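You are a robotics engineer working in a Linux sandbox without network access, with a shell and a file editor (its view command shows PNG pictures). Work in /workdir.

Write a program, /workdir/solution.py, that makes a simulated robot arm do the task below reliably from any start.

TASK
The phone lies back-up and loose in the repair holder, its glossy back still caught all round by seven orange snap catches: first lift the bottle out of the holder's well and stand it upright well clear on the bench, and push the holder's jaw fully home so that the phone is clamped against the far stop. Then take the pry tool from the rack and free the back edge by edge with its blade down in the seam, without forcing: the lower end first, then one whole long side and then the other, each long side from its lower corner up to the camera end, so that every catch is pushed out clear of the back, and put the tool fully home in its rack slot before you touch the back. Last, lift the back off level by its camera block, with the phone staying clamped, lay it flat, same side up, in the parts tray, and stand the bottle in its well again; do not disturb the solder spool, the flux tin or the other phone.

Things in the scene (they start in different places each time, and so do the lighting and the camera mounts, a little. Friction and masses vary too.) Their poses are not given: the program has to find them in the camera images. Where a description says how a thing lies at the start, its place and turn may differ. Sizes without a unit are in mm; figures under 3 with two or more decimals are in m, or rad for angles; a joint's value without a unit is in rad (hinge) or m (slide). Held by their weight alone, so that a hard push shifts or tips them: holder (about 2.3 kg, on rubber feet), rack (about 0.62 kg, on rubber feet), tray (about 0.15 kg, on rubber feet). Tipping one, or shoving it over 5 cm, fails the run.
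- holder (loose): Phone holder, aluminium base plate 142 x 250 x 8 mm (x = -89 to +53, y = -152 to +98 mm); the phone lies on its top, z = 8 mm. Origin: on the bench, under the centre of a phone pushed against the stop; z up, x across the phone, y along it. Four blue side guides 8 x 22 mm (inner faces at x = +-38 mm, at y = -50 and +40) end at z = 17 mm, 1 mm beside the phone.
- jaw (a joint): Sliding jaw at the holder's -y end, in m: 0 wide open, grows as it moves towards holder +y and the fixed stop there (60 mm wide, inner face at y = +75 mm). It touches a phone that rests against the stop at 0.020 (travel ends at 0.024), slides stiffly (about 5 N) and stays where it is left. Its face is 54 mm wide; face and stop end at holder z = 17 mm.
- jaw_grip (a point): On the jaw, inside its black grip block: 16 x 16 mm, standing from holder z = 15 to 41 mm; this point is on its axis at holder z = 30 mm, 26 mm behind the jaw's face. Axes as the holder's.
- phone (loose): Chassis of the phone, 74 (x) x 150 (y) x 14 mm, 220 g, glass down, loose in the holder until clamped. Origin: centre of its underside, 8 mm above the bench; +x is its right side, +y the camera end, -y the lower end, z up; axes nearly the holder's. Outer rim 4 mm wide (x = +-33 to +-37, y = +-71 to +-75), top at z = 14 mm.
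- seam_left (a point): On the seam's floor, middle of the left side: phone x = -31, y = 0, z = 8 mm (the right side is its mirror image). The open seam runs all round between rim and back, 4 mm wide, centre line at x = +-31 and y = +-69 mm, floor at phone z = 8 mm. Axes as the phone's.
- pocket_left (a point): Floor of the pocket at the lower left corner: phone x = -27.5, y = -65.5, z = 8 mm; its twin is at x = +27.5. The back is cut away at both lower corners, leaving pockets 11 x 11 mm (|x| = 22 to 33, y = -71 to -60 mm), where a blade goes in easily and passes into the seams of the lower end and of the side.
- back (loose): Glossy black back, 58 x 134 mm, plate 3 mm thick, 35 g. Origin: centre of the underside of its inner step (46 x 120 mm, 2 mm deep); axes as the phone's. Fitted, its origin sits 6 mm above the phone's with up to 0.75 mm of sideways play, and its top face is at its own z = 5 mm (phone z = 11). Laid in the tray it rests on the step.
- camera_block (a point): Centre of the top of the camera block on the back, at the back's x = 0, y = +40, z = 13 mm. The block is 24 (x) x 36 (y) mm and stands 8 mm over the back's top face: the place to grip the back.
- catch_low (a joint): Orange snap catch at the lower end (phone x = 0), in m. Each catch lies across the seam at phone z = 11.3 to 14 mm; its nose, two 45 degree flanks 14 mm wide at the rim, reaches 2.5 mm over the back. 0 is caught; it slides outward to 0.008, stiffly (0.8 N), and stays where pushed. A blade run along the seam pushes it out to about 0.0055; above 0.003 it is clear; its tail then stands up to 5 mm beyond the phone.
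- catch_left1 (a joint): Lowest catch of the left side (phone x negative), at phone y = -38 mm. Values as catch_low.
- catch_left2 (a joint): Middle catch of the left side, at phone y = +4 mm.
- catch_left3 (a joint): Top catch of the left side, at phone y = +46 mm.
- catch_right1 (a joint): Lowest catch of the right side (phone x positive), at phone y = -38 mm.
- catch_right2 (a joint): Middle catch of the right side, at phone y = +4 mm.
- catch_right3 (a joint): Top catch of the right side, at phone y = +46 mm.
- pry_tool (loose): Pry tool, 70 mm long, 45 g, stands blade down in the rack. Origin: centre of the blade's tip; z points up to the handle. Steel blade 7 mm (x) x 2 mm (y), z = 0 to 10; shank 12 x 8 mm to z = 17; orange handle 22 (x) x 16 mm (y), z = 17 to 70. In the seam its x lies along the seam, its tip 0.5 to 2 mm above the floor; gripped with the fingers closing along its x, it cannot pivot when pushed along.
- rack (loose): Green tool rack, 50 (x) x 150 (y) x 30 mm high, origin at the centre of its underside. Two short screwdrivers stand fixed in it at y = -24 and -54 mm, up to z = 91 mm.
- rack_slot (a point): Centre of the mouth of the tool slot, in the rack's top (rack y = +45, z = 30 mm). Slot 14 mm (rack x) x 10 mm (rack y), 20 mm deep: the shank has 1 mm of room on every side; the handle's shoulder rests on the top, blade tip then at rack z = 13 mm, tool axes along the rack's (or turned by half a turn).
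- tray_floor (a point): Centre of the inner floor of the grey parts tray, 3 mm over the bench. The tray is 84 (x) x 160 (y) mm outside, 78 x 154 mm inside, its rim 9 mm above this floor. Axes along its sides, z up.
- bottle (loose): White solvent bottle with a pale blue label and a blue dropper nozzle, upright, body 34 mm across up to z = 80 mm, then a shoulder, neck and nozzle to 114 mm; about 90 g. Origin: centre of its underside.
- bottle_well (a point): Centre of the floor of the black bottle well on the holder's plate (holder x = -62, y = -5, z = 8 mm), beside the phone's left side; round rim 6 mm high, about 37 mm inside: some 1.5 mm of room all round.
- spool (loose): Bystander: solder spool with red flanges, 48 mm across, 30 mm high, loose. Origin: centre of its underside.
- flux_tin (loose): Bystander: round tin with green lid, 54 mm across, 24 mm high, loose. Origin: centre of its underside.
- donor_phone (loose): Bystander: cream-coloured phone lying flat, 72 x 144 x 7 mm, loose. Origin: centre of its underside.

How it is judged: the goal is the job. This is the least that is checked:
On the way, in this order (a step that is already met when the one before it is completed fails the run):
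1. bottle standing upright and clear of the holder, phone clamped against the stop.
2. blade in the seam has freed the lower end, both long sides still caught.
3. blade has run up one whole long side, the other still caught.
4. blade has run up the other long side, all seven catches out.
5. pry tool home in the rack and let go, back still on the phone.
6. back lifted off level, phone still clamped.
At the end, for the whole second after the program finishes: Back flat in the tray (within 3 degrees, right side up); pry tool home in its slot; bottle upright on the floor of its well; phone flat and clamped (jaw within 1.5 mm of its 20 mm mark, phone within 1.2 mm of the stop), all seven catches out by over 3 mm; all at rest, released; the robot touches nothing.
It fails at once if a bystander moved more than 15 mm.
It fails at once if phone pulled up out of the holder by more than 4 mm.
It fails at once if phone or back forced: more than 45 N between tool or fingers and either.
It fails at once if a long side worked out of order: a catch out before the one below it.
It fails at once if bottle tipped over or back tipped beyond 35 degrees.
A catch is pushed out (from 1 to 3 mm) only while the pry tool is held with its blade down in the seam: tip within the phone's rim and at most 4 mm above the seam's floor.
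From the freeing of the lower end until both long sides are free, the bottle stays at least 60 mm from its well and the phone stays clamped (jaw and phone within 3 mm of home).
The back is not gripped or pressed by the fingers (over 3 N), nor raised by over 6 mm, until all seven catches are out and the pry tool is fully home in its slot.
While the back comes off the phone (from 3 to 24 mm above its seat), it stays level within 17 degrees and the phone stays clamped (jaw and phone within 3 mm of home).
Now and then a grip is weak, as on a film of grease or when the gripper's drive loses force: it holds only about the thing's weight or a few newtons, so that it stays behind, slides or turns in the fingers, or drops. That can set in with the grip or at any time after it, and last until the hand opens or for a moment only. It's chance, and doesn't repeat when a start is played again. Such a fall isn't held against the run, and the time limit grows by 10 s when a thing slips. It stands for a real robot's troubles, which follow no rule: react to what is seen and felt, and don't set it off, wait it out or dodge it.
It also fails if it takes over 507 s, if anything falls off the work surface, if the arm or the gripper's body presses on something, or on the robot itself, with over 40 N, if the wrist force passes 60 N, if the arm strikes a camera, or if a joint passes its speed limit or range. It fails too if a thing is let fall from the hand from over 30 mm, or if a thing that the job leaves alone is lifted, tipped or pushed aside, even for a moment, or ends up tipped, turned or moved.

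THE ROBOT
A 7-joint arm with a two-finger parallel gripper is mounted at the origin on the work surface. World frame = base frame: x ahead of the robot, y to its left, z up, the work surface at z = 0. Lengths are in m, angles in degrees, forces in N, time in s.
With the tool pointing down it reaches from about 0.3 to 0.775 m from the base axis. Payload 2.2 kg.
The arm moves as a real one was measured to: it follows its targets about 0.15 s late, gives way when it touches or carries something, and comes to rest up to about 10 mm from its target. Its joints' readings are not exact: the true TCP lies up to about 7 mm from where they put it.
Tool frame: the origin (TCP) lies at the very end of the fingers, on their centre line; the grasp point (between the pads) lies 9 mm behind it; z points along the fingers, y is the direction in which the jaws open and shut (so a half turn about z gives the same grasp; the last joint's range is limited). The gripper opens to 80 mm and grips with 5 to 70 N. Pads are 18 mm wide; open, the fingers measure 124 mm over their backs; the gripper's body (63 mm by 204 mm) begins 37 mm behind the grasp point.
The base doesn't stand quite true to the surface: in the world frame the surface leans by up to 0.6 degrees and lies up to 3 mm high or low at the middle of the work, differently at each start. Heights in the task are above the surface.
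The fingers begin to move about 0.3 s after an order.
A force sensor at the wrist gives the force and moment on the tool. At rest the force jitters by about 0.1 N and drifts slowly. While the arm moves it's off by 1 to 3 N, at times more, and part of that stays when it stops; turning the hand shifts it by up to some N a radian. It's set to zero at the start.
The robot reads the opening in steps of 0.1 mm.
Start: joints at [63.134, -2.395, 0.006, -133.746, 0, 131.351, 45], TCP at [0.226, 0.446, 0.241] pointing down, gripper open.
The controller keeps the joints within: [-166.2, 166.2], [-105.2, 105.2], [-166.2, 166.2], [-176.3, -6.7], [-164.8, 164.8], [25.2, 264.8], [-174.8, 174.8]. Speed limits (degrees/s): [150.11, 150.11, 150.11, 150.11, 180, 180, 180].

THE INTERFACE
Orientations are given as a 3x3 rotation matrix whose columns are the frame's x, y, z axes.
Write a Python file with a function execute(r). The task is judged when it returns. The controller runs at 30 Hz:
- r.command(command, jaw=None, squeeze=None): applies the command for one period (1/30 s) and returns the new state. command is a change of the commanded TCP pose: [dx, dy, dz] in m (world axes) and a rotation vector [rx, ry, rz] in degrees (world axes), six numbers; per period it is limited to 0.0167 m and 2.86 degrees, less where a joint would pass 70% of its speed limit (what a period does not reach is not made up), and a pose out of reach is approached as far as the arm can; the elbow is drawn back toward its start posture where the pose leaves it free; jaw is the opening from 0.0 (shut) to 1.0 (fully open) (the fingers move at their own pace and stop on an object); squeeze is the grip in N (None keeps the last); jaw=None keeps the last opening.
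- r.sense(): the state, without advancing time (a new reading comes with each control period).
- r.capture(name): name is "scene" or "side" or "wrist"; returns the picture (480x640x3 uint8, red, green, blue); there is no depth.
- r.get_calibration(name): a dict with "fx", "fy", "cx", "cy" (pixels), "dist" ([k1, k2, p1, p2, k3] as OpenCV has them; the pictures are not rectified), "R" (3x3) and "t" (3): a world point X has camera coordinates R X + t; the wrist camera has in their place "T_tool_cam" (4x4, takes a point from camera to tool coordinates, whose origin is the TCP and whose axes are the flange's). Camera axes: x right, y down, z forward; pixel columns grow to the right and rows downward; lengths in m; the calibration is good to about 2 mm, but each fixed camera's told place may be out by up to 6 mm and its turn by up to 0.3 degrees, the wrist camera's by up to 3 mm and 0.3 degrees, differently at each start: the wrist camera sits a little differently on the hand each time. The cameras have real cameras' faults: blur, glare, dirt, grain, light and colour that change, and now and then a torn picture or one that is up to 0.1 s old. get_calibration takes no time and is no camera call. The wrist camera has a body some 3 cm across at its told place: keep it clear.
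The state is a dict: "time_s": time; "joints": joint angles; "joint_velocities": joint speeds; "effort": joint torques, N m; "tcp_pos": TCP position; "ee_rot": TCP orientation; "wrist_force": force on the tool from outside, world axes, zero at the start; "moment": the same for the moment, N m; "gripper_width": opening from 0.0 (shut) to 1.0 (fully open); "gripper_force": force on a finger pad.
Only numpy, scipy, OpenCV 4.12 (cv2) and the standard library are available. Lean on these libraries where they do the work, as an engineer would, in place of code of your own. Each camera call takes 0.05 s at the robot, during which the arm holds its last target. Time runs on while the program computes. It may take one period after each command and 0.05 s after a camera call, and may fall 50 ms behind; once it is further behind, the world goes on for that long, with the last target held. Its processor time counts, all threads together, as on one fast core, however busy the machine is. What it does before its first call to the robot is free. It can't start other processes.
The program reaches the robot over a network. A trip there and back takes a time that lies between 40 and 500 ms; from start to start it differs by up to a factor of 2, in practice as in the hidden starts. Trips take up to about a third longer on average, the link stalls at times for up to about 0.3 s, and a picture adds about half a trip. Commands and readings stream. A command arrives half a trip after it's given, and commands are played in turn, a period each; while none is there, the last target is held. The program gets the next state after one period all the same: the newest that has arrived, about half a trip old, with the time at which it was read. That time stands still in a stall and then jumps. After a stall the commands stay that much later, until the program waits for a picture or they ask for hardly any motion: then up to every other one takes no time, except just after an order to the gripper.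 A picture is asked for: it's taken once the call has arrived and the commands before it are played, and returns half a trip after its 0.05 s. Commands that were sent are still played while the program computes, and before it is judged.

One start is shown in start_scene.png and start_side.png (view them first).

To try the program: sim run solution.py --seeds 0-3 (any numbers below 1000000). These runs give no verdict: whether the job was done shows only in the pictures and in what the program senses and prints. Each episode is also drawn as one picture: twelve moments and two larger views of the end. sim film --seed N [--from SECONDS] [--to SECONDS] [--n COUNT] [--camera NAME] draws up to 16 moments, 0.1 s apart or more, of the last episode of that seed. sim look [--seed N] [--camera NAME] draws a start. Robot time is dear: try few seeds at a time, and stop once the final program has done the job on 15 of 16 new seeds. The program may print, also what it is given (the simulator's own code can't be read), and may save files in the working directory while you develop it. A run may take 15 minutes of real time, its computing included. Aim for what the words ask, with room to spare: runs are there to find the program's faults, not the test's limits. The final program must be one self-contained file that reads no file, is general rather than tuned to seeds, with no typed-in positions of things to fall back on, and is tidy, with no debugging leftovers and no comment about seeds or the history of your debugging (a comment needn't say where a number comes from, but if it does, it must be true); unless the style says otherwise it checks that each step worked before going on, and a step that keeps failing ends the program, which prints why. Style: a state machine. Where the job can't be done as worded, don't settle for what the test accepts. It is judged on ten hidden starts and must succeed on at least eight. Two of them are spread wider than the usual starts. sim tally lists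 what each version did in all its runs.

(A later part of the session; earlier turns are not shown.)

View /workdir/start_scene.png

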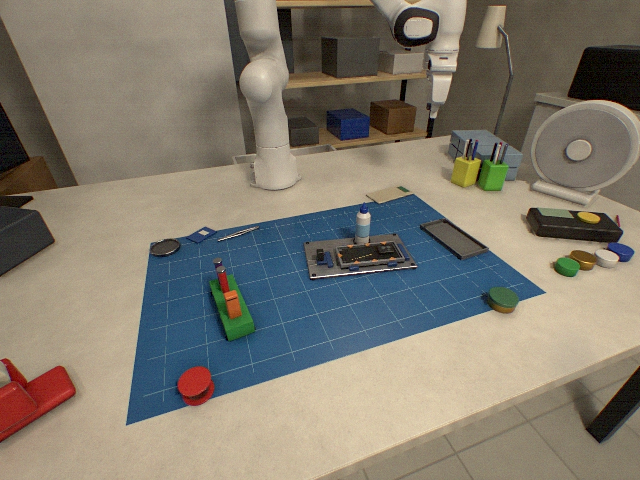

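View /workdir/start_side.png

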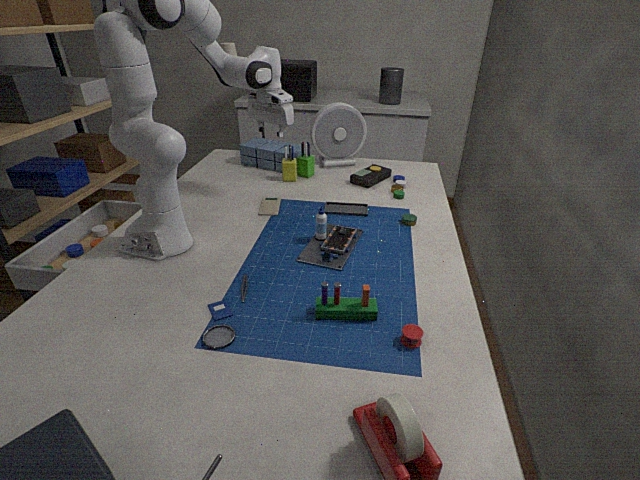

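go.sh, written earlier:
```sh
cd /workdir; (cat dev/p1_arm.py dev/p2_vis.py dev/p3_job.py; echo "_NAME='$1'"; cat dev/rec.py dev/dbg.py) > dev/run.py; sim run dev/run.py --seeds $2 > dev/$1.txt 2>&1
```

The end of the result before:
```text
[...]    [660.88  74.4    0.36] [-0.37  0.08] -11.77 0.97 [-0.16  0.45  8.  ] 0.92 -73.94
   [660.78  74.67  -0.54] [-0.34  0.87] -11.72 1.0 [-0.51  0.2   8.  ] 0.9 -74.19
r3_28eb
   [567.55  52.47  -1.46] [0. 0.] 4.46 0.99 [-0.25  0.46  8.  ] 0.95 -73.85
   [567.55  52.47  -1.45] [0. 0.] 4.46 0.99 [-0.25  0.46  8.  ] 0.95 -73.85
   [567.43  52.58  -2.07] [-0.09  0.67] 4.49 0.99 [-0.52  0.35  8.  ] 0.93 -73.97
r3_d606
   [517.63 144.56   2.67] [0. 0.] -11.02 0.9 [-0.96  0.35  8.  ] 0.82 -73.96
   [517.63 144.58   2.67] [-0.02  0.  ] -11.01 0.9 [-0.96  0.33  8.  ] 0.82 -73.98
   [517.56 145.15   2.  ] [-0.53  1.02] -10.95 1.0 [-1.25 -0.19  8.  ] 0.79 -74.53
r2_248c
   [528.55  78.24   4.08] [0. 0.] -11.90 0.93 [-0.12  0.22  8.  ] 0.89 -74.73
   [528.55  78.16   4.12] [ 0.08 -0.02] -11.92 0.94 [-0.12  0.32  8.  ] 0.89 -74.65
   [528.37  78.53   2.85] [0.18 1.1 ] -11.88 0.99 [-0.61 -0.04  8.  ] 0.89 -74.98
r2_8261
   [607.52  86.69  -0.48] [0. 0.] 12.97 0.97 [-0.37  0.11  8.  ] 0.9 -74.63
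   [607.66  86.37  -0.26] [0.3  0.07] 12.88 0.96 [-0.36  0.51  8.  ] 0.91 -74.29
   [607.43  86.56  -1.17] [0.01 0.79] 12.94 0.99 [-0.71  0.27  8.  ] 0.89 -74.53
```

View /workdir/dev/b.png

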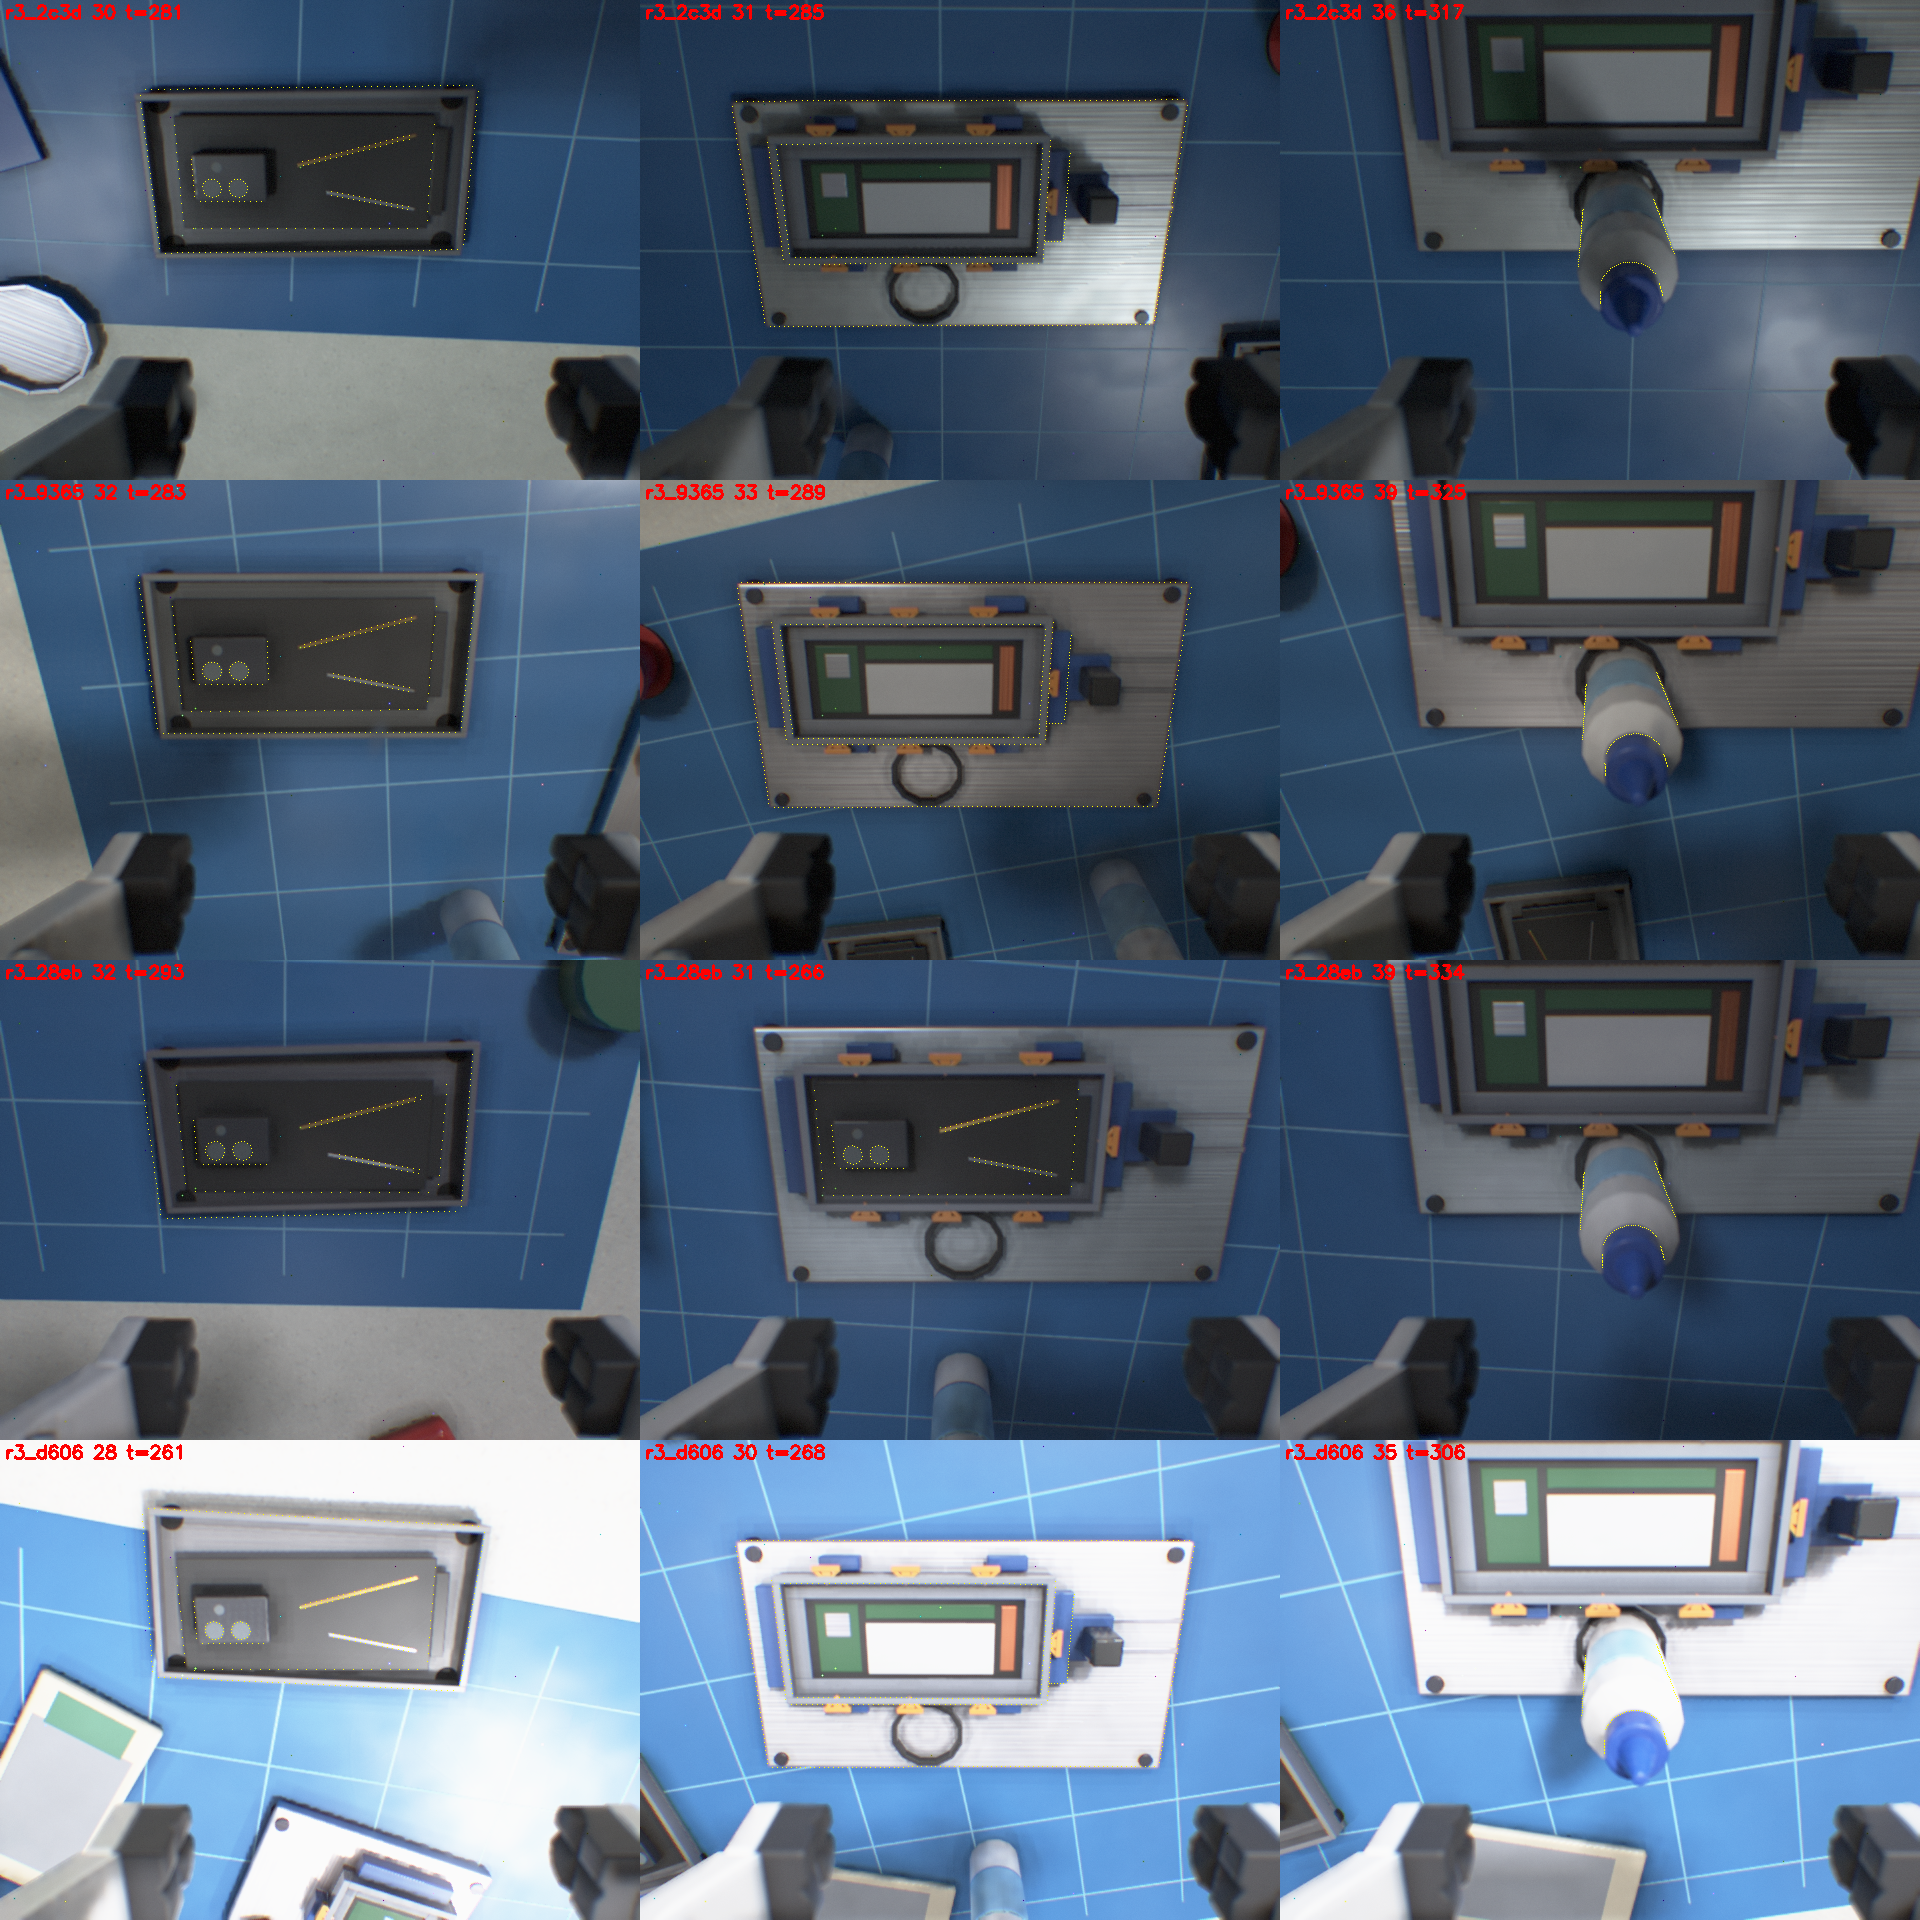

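```bash
cd /workdir; cat dev/p1_arm.py dev/p2_vis.py
```

```bash
cd /workdir; head -c 29000 dev/p3_job.py
```

```bash
cd /workdir; tail -c +29001 dev/p3_job.py; cat dev/go.sh dev/rec.py dev/dbg.py dev/lib.py dev/pick.py dev/sheet.py; ls dev dev/d
```

```text
"""Open a phone: clear and clamp it, release its seven catches, lift the back into the tray.

Layers: Arm (motion with joint friction compensation), vision (models fitted to the wrist
camera's pictures) and Job (the state machine). Lengths are in m unless marked MM.
"""
from collections import Counter, deque
from contextlib import contextmanager
from copy import copy
from typing import NamedTuple

import cv2
import numpy as np
from scipy.ndimage import gaussian_filter1d
from scipy.optimize import least_squares
from scipy.spatial.transform import Rotation

MM = 1e-3
DT = 1 / 30
UP = np.array([0.0, 0.0, 1.0])


class StepFailed(Exception):
    """A step did not do what it should; the state machine decides what follows."""


class Slipped(StepFailed):
    """The held thing moved in the fingers or left them."""


# ------------------------------------------------------------------ geometry

def rot(vector):
    return cv2.Rodrigues(np.asarray(vector, float))[0]


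def rotvec(matrix):
    return Rotation.from_matrix(matrix).as_rotvec()


def wrap(angle, period=2 * np.pi):
    return (angle + period / 2) % period - period / 2


def hand_down(yaw):
    """Hand pointing down with its x axis (the camera's side) at the given heading."""
    return rot(UP * yaw) @ np.diag([1.0, -1.0, -1.0])


class Pose:
    """A frame: position p and rotation matrix R."""

    def __init__(self, p, R):
        self.p, self.R = np.array(p, float), np.array(R, float)

    @classmethod
    def flat(cls, x, y, z, yaw):
        return cls([x, y, z], rot(UP * yaw))

    @property
    def yaw(self):
        return np.arctan2(self.R[1, 0], self.R[0, 0])

    def at(self, *point_mm):
        return self.p + self.R @ np.array(point_mm) * MM

    def shifted(self, *offset_mm):
        return Pose(self.at(*offset_mm), self.R)

    def apply(self, points):
        return np.asarray(points) @ self.R.T + self.p

    def local(self, points):
        return (np.asarray(points) - self.p) @ self.R

    def __matmul__(self, other):
        return Pose(self.apply(other.p), self.R @ other.R)

    def inverse(self):
        return Pose(-self.p @ self.R, self.R.T)

    def moved(self, twist):
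        return Pose(self.p + twist[:3], rot(twist[3:]) @ self.R)

    def minus(self, other):
        return np.r_[self.p - other.p, rotvec(self.R @ other.R.T)]


# ------------------------------------------------------------------ motion

LINKS = [(0, 0.333, 0), (0, 0, -90), (0, 0.316, 90), (0.0825, 0, 90),
         (-0.0825, 0.384, -90), (0, 0, 90), (0.088, 0, 90)]    # modified DH: a, d, alpha
JOINT_STIFFNESS = np.diag([40.0, 30, 50, 25, 35, 25, 10])
JOINT_DAMPING = np.diag([4.0, 6, 5, 5, 3, 2, 1])
FLANGE_STIFFNESS = np.diag([750.0, 750, 750, 15, 15, 15])
FLANGE_DAMPING = np.diag([37.0, 37, 37, 2, 2, 2])
JOINT_FRICTION = np.array([0.99, 1.61, 0.85, 0.69, 0.9, 0.84, 0.36])     # N m, just under the measured
JOINT_OFFSETS = np.radians([0, 0.2, 0.2, -0.18, 1.3, -0.05, 0.92])       # true less read angle, measured
ELBOW_PULL = 0.6 * np.array([0, 1, 1, 1, 1, 1, 0])                       # 1/s
SLIDING_SPEED = 0.0002                                                   # rad/s
PATH_LAG = 0.1                                                           # s
TRIM_RATE = 0.9                                                          # 1/s
DEAD_BAND = 0.1 * MM
MAX_OPENING = 80 * MM
LEVER = np.array([1, 1, 1, 0.1, 0.1, 0.1])    # weighs turns against shifts


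def jacobian(joints, tcp):
    T, axes, origins = np.eye(4), [], []
    for (a, d, alpha), q in zip(LINKS, joints):
        ca, sa, c, s = np.cos(np.radians(alpha)), np.sin(np.radians(alpha)), np.cos(q), np.sin(q)
        T = T @ np.array([[c, -s, 0, a], [s * ca, c * ca, -sa, -d * sa],
                          [s * sa, c * sa, ca, d * ca], [0, 0, 0, 1]])
        axes.append(T[:3, 2])
        origins.append(T[:3, 3])
    return np.vstack([np.cross(axes, tcp - np.array(origins)).T, np.transpose(axes)])


class Arm:
    """Drives the TCP to `goal`.

    The arm is a soft spring with dry friction in its joints. Each command therefore leads a
    smooth path by the stretch that makes every joint slide the right way, plus a trim that is
    learnt from the late readings.
    """

    def __init__(self, robot):
        self.robot = robot
        self.poses, self.forces = deque(maxlen=8), deque(maxlen=8)
        self._take(robot.sense())
        self.rest_joints = self.joints
        self.goal = self.path = self.pose
        self.sent = Pose(self.state["tcp_pos"], self.state["ee_rot"])
        self.past = deque([self.path], maxlen=24)
        self.trim, self.trim_axes = np.zeros(6), np.eye(6)
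        self.elbow_lag = np.zeros(7)
        self.zero_force = np.zeros(3)
        self.grip_width, self.least_grip = None, 0

    def _take(self, state):
        self.state, self.joints = state, np.radians(state["joints"])
        self.jacobian = jacobian(self.joints, state["tcp_pos"])
        self.misreading = self.jacobian @ JOINT_OFFSETS
        self.pose = Pose(state["tcp_pos"], state["ee_rot"]).moved(self.misreading)
        self.opening = state["gripper_width"] * MAX_OPENING
        self.poses.append(self.pose)
        self.forces.append(state["wrist_force"])

    @property
    def force(self):
        return np.mean(list(self.forces)[-4:], axis=0) - self.zero_force

    def tare(self):
        self.zero_force = np.mean(self.forces, axis=0)

    def _lead(self, twist):
        """Offset of the target that pulls the arm along at this velocity."""
        flange = jacobian(self.joints, self.pose.at(0, 0, -112))
        stiffness = JOINT_STIFFNESS + flange.T @ FLANGE_STIFFNESS @ flange
        damping = JOINT_DAMPING + flange.T @ FLANGE_DAMPING @ flange
        U, S, Vt = np.linalg.svd(self.jacobian)
        speeds, free = Vt[:6].T @ (U.T @ twist / S), Vt[6]
        # The elbow cannot be commanded: it swings at the rate that its own lag sustains.
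        lag = free @ self.elbow_lag
        used = np.abs(free) > 0.02
        rates = np.sort(np.r_[(SLIDING_SPEED - speeds[used]) / free[used],
                              (-SLIDING_SPEED - speeds[used]) / free[used], -50, 50])
        options = speeds + np.outer(rates, free)
        torques = JOINT_FRICTION * np.clip(options / SLIDING_SPEED, -1, 1) + options @ damping
        stretches = np.linalg.solve(stiffness, torques.T)
        lags = np.maximum.accumulate(free @ stretches)
        pull = free @ (ELBOW_PULL * (self.rest_joints - self.joints - free * lag))
        self.elbow_lag = free * (lag + (pull - np.interp(lag, lags, rates)) * DT)
        return self.jacobian @ [np.interp(lag, lags, row) for row in stretches]

    def _learn(self):
        """Compare the reading with the nearest point of the recent path, whatever the delay."""
        travel = self.past[-1].minus(self.past[0]) * LEVER
        distance = np.linalg.norm(travel)
        if distance > 30 * MM:
            return
        nearest = min(self.past, key=lambda old: np.sum((self.pose.p - old.p) ** 2)
                      + 0.005 * np.sum((self.pose.R - old.R) ** 2))
        error = nearest.minus(self.pose) * LEVER
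        if distance > 1 * MM:
            error -= travel * (error @ travel) / distance ** 2
        error *= max(0, 1 - DEAD_BAND / (np.linalg.norm(error) + 1e-9))
        step = self.trim_axes @ np.clip(error, -2 * MM, 2 * MM) / LEVER * TRIM_RATE * DT
        self.trim = np.clip(self.trim + step, -6 * MM / LEVER, 6 * MM / LEVER)
        self.path = self.path.moved(-step)

    def tick(self, **gripper):
        twist = self.goal.minus(self.path) / PATH_LAG
        self.path = self.path.moved(twist * DT)
        self.past.append(self.path)
        change = self.path.moved(self._lead(twist) + self.trim - self.misreading).minus(self.sent)
        change /= max(1, np.linalg.norm(change[:3]) / 0.015, np.linalg.norm(change[3:]) / 0.045)
        self.sent = self.sent.moved(change)
        state = self.robot.command(np.r_[change[:3], np.degrees(change[3:])], **gripper)
        if state["time_s"] > self.state["time_s"]:
            self._take(state)
            self._learn()
            self._watch_grip()

    def _watch_grip(self):
        if self.grip_width is None:
            return
        if abs(self.opening - self.grip_width) > 2 * MM:
            self.grip_width, self.goal = None, self.path
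            raise Slipped("the fingers lost their hold")
        if self.state["gripper_force"] < self.least_grip:
            self.least_grip, self.goal = 0, self.path
            raise Slipped("the grip went weak")

    @contextmanager
    def yielding(self, keep_height=False):
        """In contact the arm must give way, so the trim is not learnt (but for the height)."""
        before, self.trim_axes = self.trim_axes, np.diag([0, 0, float(keep_height), 0, 0, 0])
        try:
            yield
        finally:
            self.trim_axes = before

    def wait(self, seconds):
        for _ in range(round(seconds / DT)):
            self.tick()

    def _is_still(self):
        return np.ptp([pose.p for pose in self.poses], axis=0).max() < 0.15 * MM

    def rest(self):
        """Hold the target until the readings show the arm standing still."""
        with self.yielding():
            self.wait(0.8)
            for _ in range(60):
                if self._is_still():
                    break
                self.tick()

    def settle(self, tolerance=0.35 * MM):
        """Wait until the arm stands on its goal; returns how far off it still is."""
        self.wait(0.5)
        for _ in range(120):
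            error = max(np.linalg.norm(self.goal.minus(pose) * LEVER) for pose in self.poses)
            if error < tolerance:
                break
            self.tick()
        return error

    def move(self, target, speed=0.25, stop=None):
        """Straight move to a pose, or to a point without turning; True if `stop` cut it short."""
        start = self.goal
        span = (target if isinstance(target, Pose) else Pose(target, start.R)).minus(start)
        length, angle = np.linalg.norm(span[:3]), np.linalg.norm(span[3:])
        cruise = max(length / speed, angle / min(1.0, 8 * speed), DT)
        ramp = min(0.1 + (3 * length + 0.5 * angle) / cruise, 0.6)
        shares = np.convolve(np.ones(round(max(cruise, ramp) / DT)), np.hanning(round(ramp / DT) + 2)[1:-1])
        for share in np.cumsum(shares) / shares.sum():
            self.goal = start.moved(span * share)
            self.tick()
            if stop and stop():
                return True
        return False

    def relax(self, direction):
        """Take the goal back along `direction` to where the arm really is."""
        self.goal = Pose(self.goal.p + direction * ((self.pose.p - self.goal.p) @ direction), self.goal.R)

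    def push(self, direction, distance, speed, limit):
        """Advance until something resists with `limit`; returns the resistance at rest."""
        with self.yielding(keep_height=abs(direction[2]) < 0.5):
            self.move(self.goal.p + direction * distance, speed, lambda: -self.force @ direction > limit)
        self.rest()
        return -self.force @ direction

    def approach(self, target, speed, limit=5.0):
        """A move that must not meet anything."""
        self.tare()
        if self.move(target, speed, lambda: np.linalg.norm(self.force) > limit):
            self.goal = self.pose
            raise StepFailed("met something in the way")

    def open(self, width, squeeze=40):
        self.grip_width = None
        self.tick(jaw=width / MAX_OPENING, squeeze=squeeze)

    def wait_for_fingers(self):
        with self.yielding():
            self.wait(0.8)
            widths = deque(maxlen=12)
            for _ in range(90):
                widths.append(self.opening)
                if len(widths) == widths.maxlen and np.ptp(widths) < 0.25 * MM:
                    break
                self.tick()

    def grip(self, width, squeeze):
        """Close on a thing of this width; from then on the opening and the pad force are watched."""
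        self.open(0, squeeze)
        self.wait_for_fingers()
        if abs(self.opening - width) > 2.5 * MM:
            raise StepFailed(f"the fingers closed to {self.opening / MM:.1f} mm, not {width / MM:.0f} mm")
        self.grip_width, self.least_grip = self.opening, 0.75 * squeeze
        self._watch_grip()

    def picture(self):
        """A wrist picture, taken while the arm stands still."""
        for _ in range(3):
            self.rest()
            before, picture = self.pose, self.robot.capture("wrist")
            self._take(self.robot.sense())
            if np.linalg.norm(self.pose.minus(before) * LEVER) < 0.4 * MM:
                break
        return picture


# ------------------------------------------------------------------ pictures

# Colour mixes that rise where an outline is crossed inwards; ANY takes any change of colour.
ORANGE, GREEN, BLUE = (1, 0, -1), (-0.5, 1, -0.5), (-1, 0, 1)
CAP_BLUE, NOT_BLUE, LIGHT, DARK, ANY = (-0.6, -0.6, 1), (1, 0, -0.6), (0.3, 0.5, 0.2), (-0.3, -0.5, -0.2), (0, 0, 0)


def box_corners(x, y, z):
    return np.array([[a, b, c] for a in x for b in y for c in z]) * MM


class View:
    """A wrist picture, the camera that took it, and which pixels the hand does not cover."""

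    def __init__(self, picture, calibration, hand, mount, opening, held=None):
        self.image = cv2.GaussianBlur(cv2.medianBlur(picture, 3).astype(np.float32), (0, 0), 0.8)
        self.focal = np.array([calibration["fx"], calibration["fy"]])
        self.centre = np.array([calibration["cx"], calibration["cy"]])
        self.hand, self.mount, self.opening = hand, mount, opening
        self.clear = np.ones(picture.shape[:2], np.uint8)
        gap = opening / 2 / MM
        for side in (-1, 1):
            self.cover(hand.apply(np.vstack([
                box_corners((-12, 12), (side * (gap - 3), side * (gap + 18)), (2, -18)),
                box_corners((0, 15), (side * gap, side * (gap + 34)), (-40,))])))
        if held is not None:
            self.cover(hand.apply(held))

    @property
    def camera(self):
        return self.hand @ self.mount

    def cover(self, points):
        cv2.fillConvexPoly(self.clear, cv2.convexHull(self.project(points).astype(np.int32)), 0)

    def project(self, points):
        local = self.camera.local(points)
        return local[..., :2] / np.maximum(local[..., 2:], 5 * MM) * self.focal + self.centre

    def colours(self, pixels):
        """Colours at a 2-D array of pixel places, and whether they can be seen."""
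        pixels = pixels.astype(np.float32)
        return (cv2.remap(self.image, pixels, None, cv2.INTER_LINEAR, borderMode=cv2.BORDER_REPLICATE),
                cv2.remap(self.clear, pixels, None, cv2.INTER_NEAREST) > 0)


def tint(colours, mix):
    """Strength of a colour mix, independent of the brightness."""
    return colours @ np.float32(mix) / (colours.mean(-1) + 15)


# ------------------------------------------------------------------ outlines and their fitting
< truncated lines 368-402 >
...axis=1, keepdims=True))
    offsets = np.arange(-reach - 2, reach + 3)
    colours, seen = view.colours(pixels[:, None] + offsets[:, None] * normals[:, None])
    change = colours[:, 2:] - colours[:, :-2]
    mixes = outline[:, 9:]
    rise = np.where(mixes.any(1, keepdims=True), np.einsum("nkc,nc->nk", change, mixes),
                    np.linalg.norm(change, axis=2) / 2)
    inner = rise[:, 1:-1]
    peaks = np.where((inner >= rise[:, :-2]) & (inner > rise[:, 2:]), inner, 0)
    peaks *= np.exp(-0.5 * (offsets[2:-2] / reach) ** 2)
    best, rows = peaks.argmax(1), np.arange(len(points))
    before, peak, after = (rise[rows, best + k] for k in range(3))
    shift = best - reach + np.clip((after - before) / (2 * (2 * peak - before - after) + 1e-6), -1, 1)
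    weights = np.clip((peaks[rows, best] - 2) / 8, 0, 1)
    seen = seen[:, reach:reach + 5].all(1)
    return outline[seen, :3], (pixels + shift[:, None] * normals)[seen], normals[seen], weights[seen]


def fit(views, pose, model, spread, reaches=(10, 6, 3, 2)):
    """Move `pose` so that model(eye) lies on the pictures' edges.

    `spread` is how far the pose may be out along and about its own axes (mm, degrees).
    Returns the pose and the share of the visible outline that found its edge.
    """
    scale = np.r_[np.multiply(spread[:3], MM), np.radians(spread[3:])]

    def placed(x):
        return pose @ Pose(x[:3] * scale[:3], rot(x[3:] * scale[3:]))

    def misses(x):
        moved = placed(x)
        return np.concatenate([np.sum((view.project(moved.apply(points)) - pixels) * normals, axis=1)
                               for view, (points, pixels, normals, _) in zip(views, found)])

    x = np.zeros(6)
    for reach in reaches:
        now = placed(x)
        found = [find_edges(view, now, model(now.local(view.camera.p)), reach) for view in views]
        weights = np.concatenate([part[3] for part in found])
        if len(weights) < 12:
            return pose, 0.0
        base = misses(x)
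        slopes = np.transpose([(misses(x + step) - base) / 0.01 for step in 0.01 * np.eye(6)])
        x = least_squares(lambda y: np.r_[weights * (base + slopes @ (y - x)), y], x,
                          lambda y: np.vstack([weights[:, None] * slopes, np.eye(6)]),
                          loss="cauchy", f_scale=max(reach / 4, 0.7), max_nfev=15).x
    return placed(x), float(np.mean((np.abs(misses(x)) < 1.5) & (weights > 0.2)))


def search(view, guesses, model, spread):
    """Fit the most promising of many guesses; returns the best pose and its share."""
    def promise(pose):
        outline = model(pose.local(view.camera.p))[::2]
        return find_edges(view, pose, outline, 6)[3].sum() / len(outline)

    fits = [fit([view], pose, model, spread) for pose in sorted(guesses, key=promise)[-12:]]
    return max(fits, key=lambda result: result[1])


# ------------------------------------------------------------------ the things' outlines (mm)

CATCHES = {"low": [(0, -71)],
           "left": [(-33, -38), (-33, 4), (-33, 46)],
           "right": [(33, -38), (33, 4), (33, 46)]}    # where each crosses the rim's inner face


def catch_axes(x, y):
    """Directions across a catch and towards its nose."""
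    nose = np.array([0.0, 1.0]) if x == 0 else np.array([-np.sign(x), 0.0])
    return np.array([nose[1], -nose[0]]), nose


def holder_outline(eye):
    """The plate's bright top, which ends a little inside its rounded edges."""
    return rectangle((-88.5, 52.5), (-151.5, 97.5), 8, NOT_BLUE)


def phone_outline(eye, caught):
    """The rim, and the catches of the edges named in `caught`."""
    parts = [rectangle((-37, 37), (-75, 75), 14, ANY, eye=eye), rectangle((-33, 33), (-71, 71), 14, DARK)]
    for base in (base for side in caught for base in CATCHES[side]):
        across, nose = catch_axes(*base)
        corners = [base + 6.5 * across, base + 6.5 * nose, base - 6.5 * across,
                   base - 7 * across - 4 * nose, base + 7 * across - 4 * nose]
        parts.append(polygon(corners, 14, ORANGE, step=1.2, eye=eye, bottom=13))
    return np.vstack(parts)


def jaw_outline(eye):
    """The jaw's bar; origin on the bench under the middle of its face."""
    return rectangle((-27, 27), (-12, 0), 17, BLUE, step=2, eye=eye)


def rack_outline(eye):
    return rectangle((-25, 25), (-75, 75), 30, GREEN, eye=eye)


def handle_top_outline(eye):
    return rectangle((-11, 11), (-8, 8), 70, ORANGE, step=1, eye=eye)


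def tray_outline(eye):
    return rectangle((-42, 42), (-80, 80), 12, ANY, eye=eye)


def arc(centre, radius, angles, mix):
    out = np.c_[np.cos(angles), np.sin(angles), np.zeros(len(angles))]
    return np.hstack([(centre + out * radius) * MM, np.cross(UP, out), -out, np.tile(mix, (len(angles), 1))])


def back_outline(eye):
    """The plate, the camera block with its two large lenses, and the two stripes."""
    parts = [rectangle((-29, 29), (-60, 67), 5, ANY, step=5, eye=eye),
             rectangle((-12, 12), (22, 58), 13, ANY, eye=eye)]
    for y in (36, 49):
        parts.append(arc((-5.3, y, 13), 4.6, np.linspace(0, 6, 18), LIGHT))
    for start, end in (((4.5, 7), (19.3, -51)), ((-9.7, -7.5), (-18.5, -52.5))):
        for side in (-1, 1):
            parts.append(edge((start[0] + side, start[1], 5), (end[0] + side, end[1], 5), (-side, 0, 0), LIGHT))
    return np.vstack(parts)


def bottle_outline(eye):
    """The sides of the body and of the cap, and the cap's lower edge."""
    heading = np.arctan2(eye[1], eye[0])
    parts = [arc((0, 0, 90), 9.5, heading + np.linspace(-1.1, 1.1, 30), CAP_BLUE)]
    for radius, heights, step, mix in ((17, (12, 78), 2, ANY), (9.5, (90, 100), 1, CAP_BLUE)):
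        graze = np.arccos(min(radius * MM / np.hypot(eye[0], eye[1]), 0.99))
        for angle in (heading - graze, heading + graze):
            out = np.array([np.cos(angle), np.sin(angle), 0])
            parts.append(edge(radius * out + heights[0] * UP, radius * out + heights[1] * UP, -out, mix, step))
    return np.vstack(parts)


def finger_outline(eye):
    """Silhouette of the fully open fingertips before the mat, in the hand's frame."""
    parts, mix = [], (0.5, 0, -1)
    for side in (-1, 1):
        parts += [edge((8.8, side * 42, -2.7), (8.8, side * 53, -2.7), (-1, 0, 0), mix, 0.8),
                  edge((-4, side * 39.7, 0), (-8, side * 40.1, 0), (0, side, 0), mix, 0.3),
                  edge((8.8, side * 54.7, -3), (8.8, side * 54.7, -14), (0, -side, 0), mix, 1.0)]
    return np.vstack(parts)


# ------------------------------------------------------------------ checks by eye

def catch_travel(view, phone, base):
    """How far (mm) a catch's tail stands beyond the phone."""
    across, nose = catch_axes(*base)
    beyond = np.arange(-3, 11, 0.25)
    places = base - (4 + beyond)[:, None, None] * nose + np.arange(-4, 5)[:, None] * across
    points = np.dstack([places, np.full(places.shape[:2], 14)]) * MM
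    orange = (view.colours(view.project(phone.apply(points)))[0] @ ORANGE).mean(1)
    fall = orange[:-6] - orange[6:]
    return beyond[fall.argmax() + 3] if fall.max() > 8 else 0.0


def strip_between_fingers(view, mix):
    """A colour's strength, row by row, down the middle of whatever the hand holds."""
    column = round(view.project(view.hand.at(8, 0, -5))[0])
    return tint(view.image[:, column - 14:column + 15].mean(1), mix)


def cap_row(view):
    """The picture row at which the held bottle's cap begins."""
    return 340 + int(np.gradient(strip_between_fingers(view, CAP_BLUE))[340:].argmax())


class ToolSeat:
    """Follows the tool in the fingers by two marks: the handle's lower edge and its dark band."""

    PADS = np.array([0, 0, -9 * MM])

    def __init__(self, view, tool):
        self.tool, self.marks = tool, []
        for strength, heights in zip(self.strengths(view), (np.arange(8, 26, 0.05), np.arange(58, 70, 0.05))):
            points = tool.apply(np.c_[0 * heights, 0 * heights - 8, heights] * MM)
            self.marks.append(points[self.read(view, strength, points).argmax()])

    @staticmethod
    def strengths(view):
        orange = np.clip(strip_between_fingers(view, (1, -0.5, -0.5)), 0, None)
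        orange = np.minimum(orange / max(np.median(orange[365:400]), 0.05), 1.1)
        return (np.gradient(gaussian_filter1d(orange, 2)) * 6,
                np.minimum(np.roll(orange, 14), np.roll(orange, -14)) - gaussian_filter1d(orange, 4))

    @staticmethod
    def read(view, strength, points):
        rows = view.project(view.hand.apply(points))[..., 1]
        return np.interp(rows, np.arange(len(strength)), strength, 0, 0)

    def measure(self, view):
        """The tool's pose in the hand, how far it slid down (m) and how far it pivoted (rad)."""
        slide, pivot = np.meshgrid(np.arange(-12, 30, 0.1) * MM, np.radians(np.arange(-35, 35, 0.2)))
        score = -np.abs(slide) * 4 - np.abs(pivot) * 0.1
        for mark, strength in zip(self.marks, self.strengths(view)):
            x, z = mark[0], mark[2] + slide - self.PADS[2]
            points = np.dstack([x * np.cos(pivot) + z * np.sin(pivot), 0 * z, z * np.cos(pivot) - x * np.sin(pivot)])
            score += self.read(view, strength, points + self.PADS)
        slide, pivot = slide.flat[score.argmax()], pivot.flat[score.argmax()]
        moved = Pose(self.PADS, rot([0, pivot, 0])) @ Pose(self.tool.p - self.PADS + UP * slide, self.tool.R)
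        return moved, slide, pivot


# ------------------------------------------------------------------ map of the bench

class BenchMap:
    """The survey pictures projected onto level planes; rows run along x, columns along y."""

    CELL = 2 * MM
    CORNER = np.array([0.2, -0.56])
    SHAPE = (340, 560)

    def __init__(self, views):
        self.views = views
        self.places = np.moveaxis(np.indices(self.SHAPE), 0, -1) * self.CELL + self.CORNER
        self.taken = np.zeros(self.SHAPE, bool)

    def layers(self, height, feature):
        """feature(colours) from each picture, NaN where that picture does not show the cell."""
        points = np.dstack([self.places, np.full(self.SHAPE, height * MM)])
        for view in self.views:
            colours, seen = view.colours(view.project(points))
            values = feature(colours).astype(np.float32)
            values[cv2.erode(seen.astype(np.uint8), np.ones((3, 3))) == 0] = np.nan
            yield values

    def mean(self, height, feature):
        stack = np.array(list(self.layers(height, feature)))
        return (np.nansum(stack, 0) / np.maximum(np.isfinite(stack).sum(0), 1)).astype(np.float32)

    def gather(self, layer, points_mm, yaw):
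        """For every cell: the layer's mean at these points of a thing placed there."""
        shifts = np.rint(np.array(points_mm) * MM @ rot(UP * yaw)[:2, :2].T / self.CELL).astype(int)
        margin = np.abs(shifts).max()
        padded, (rows, columns) = np.pad(layer, margin), self.SHAPE
        return sum(padded[i:i + rows, j:j + columns] for i, j in shifts + margin) / len(shifts)

    def best(self, score, turn, step):
        allowed = ~self.taken & (np.linalg.norm(self.places, axis=2) < 0.82)
        candidates = []
        for yaw in np.radians(np.arange(0, turn, step)):
            scores = np.where(allowed, score(yaw), -1)
            cell = np.unravel_index(scores.argmax(), self.SHAPE)
            candidates.append((scores[cell], yaw, cell))
        _, yaw, cell = max(candidates)
        return Pose.flat(*self.places[cell], 0, yaw)

    def distance(self, pose, x, y):
        """Every cell's distance from a rectangle (mm) in a thing's frame."""
        local = (self.places - pose.p[:2]) @ pose.R[:2, :2]
        nearest = np.clip(local, np.array([x[0], y[0]]) * MM, np.array([x[1], y[1]]) * MM)
        return np.linalg.norm(local - nearest, axis=2)

    def find_holder(self):
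        def small_orange(colours):
            orange = np.maximum(tint(colours, ORANGE), 0)
            return np.clip(cv2.morphologyEx(orange, cv2.MORPH_TOPHAT, np.ones((7, 7))), 0, 0.4)

        spots = cv2.GaussianBlur(self.mean(22, small_orange), (0, 0), 1.2)
        points = [base + 2.2 * catch_axes(*base)[1] for side in CATCHES.values() for base in side]
        pose = self.best(lambda yaw: self.gather(spots, points, yaw), 360, 3)
        self.taken |= self.distance(pose, (-89, 53), (-152, 98)) < 15 * MM
        return pose

    def find_rack(self):
        green = self.mean(30, lambda colours: np.clip(tint(colours, GREEN) * 5 - 0.4, 0, 1))
        green = cv2.blur(green, (5, 5))
        orange = cv2.blur(self.mean(83, lambda colours: np.clip(tint(colours, (1, -0.3, -0.7)) * 2, 0, 1)), (7, 7))
        inside = [(x, y) for x in (-19, 19) for y in (-69, -40, 0, 20, 69)]
        outside = [(x, y) for x in (-34, 34) for y in (-60, 0, 60)] + [(0, -84), (0, 84)]

        def score(yaw):
            body = self.gather(green, inside, yaw) - 0.5 * self.gather(green, outside, yaw)
            return body + 0.4 * self.gather(orange, [(0, 45)], yaw)

        pose = self.best(score, 360, 4)
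        self.taken |= self.distance(pose, (-25, 25), (-75, 75)) < 15 * MM
        return pose

    def find_tray(self):
        def structure(colours):
            logs = np.log(colours + 15)
            gx, gy = (cv2.Sobel(logs, cv2.CV_32F, *order, scale=1 / 8) for order in ((0, 1), (1, 0)))
            tensor = np.dstack([(gx * gx).sum(2), (2 * gx * gy).sum(2), (gy * gy).sum(2)])
            return tensor / (tensor[..., :1] + tensor[..., 2:] + 0.01)

        tensor = cv2.GaussianBlur(self.mean(12, structure), (0, 0), 0.8)
        grey = self.mean(3, lambda colours: np.clip(1.5 - np.ptp(colours, axis=2) / colours.mean(2).clip(20) * 3, 0, 1))
        grey = cv2.blur(grey, (9, 9)) * ~self.taken
        floor = self.gather(grey, [(x, y) for x in (-22, 0, 22) for y in (-22, 0, 22)], 0)

        def score(yaw):
            c, s = np.cos(yaw), np.sin(yaw)
            across, along = tensor @ np.float32([c * c, c * s, s * s]), tensor @ np.float32([s * s, -c * s, c * c])
            sides = [self.gather(across, [(x, y) for y in range(-70, 71, 28)], yaw) for x in (-41, 41)]
            ends = [self.gather(along, [(x, y) for x in (-30, -10, 10, 30)], yaw) for y in (-79, 79)]
            return (np.mean(sides + ends, 0) + np.min(sides + ends, 0)) * floor

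        return self.best(score, 180, 3)

    def clearance(self):
        """Every cell's distance from whatever no picture shows as plain mat."""
        def plain(colours):
            colours = cv2.medianBlur(colours, 5)
            logs = np.log(colours + 15)
            rough = cv2.morphologyEx(logs, cv2.MORPH_GRADIENT, np.ones((3, 3))).max(2)
            return (tint(colours, BLUE) > 0.3) & (tint(colours, (-1, 1, 0)) > 0.1) & (rough < 0.25)

        bare = cv2.morphologyEx((self.mean(0, plain) > 0.1).astype(np.uint8), cv2.MORPH_OPEN, np.ones((5, 5)))
        return cv2.distanceTransform(cv2.medianBlur(bare, 3), cv2.DIST_L2, 5) * self.CELL
```

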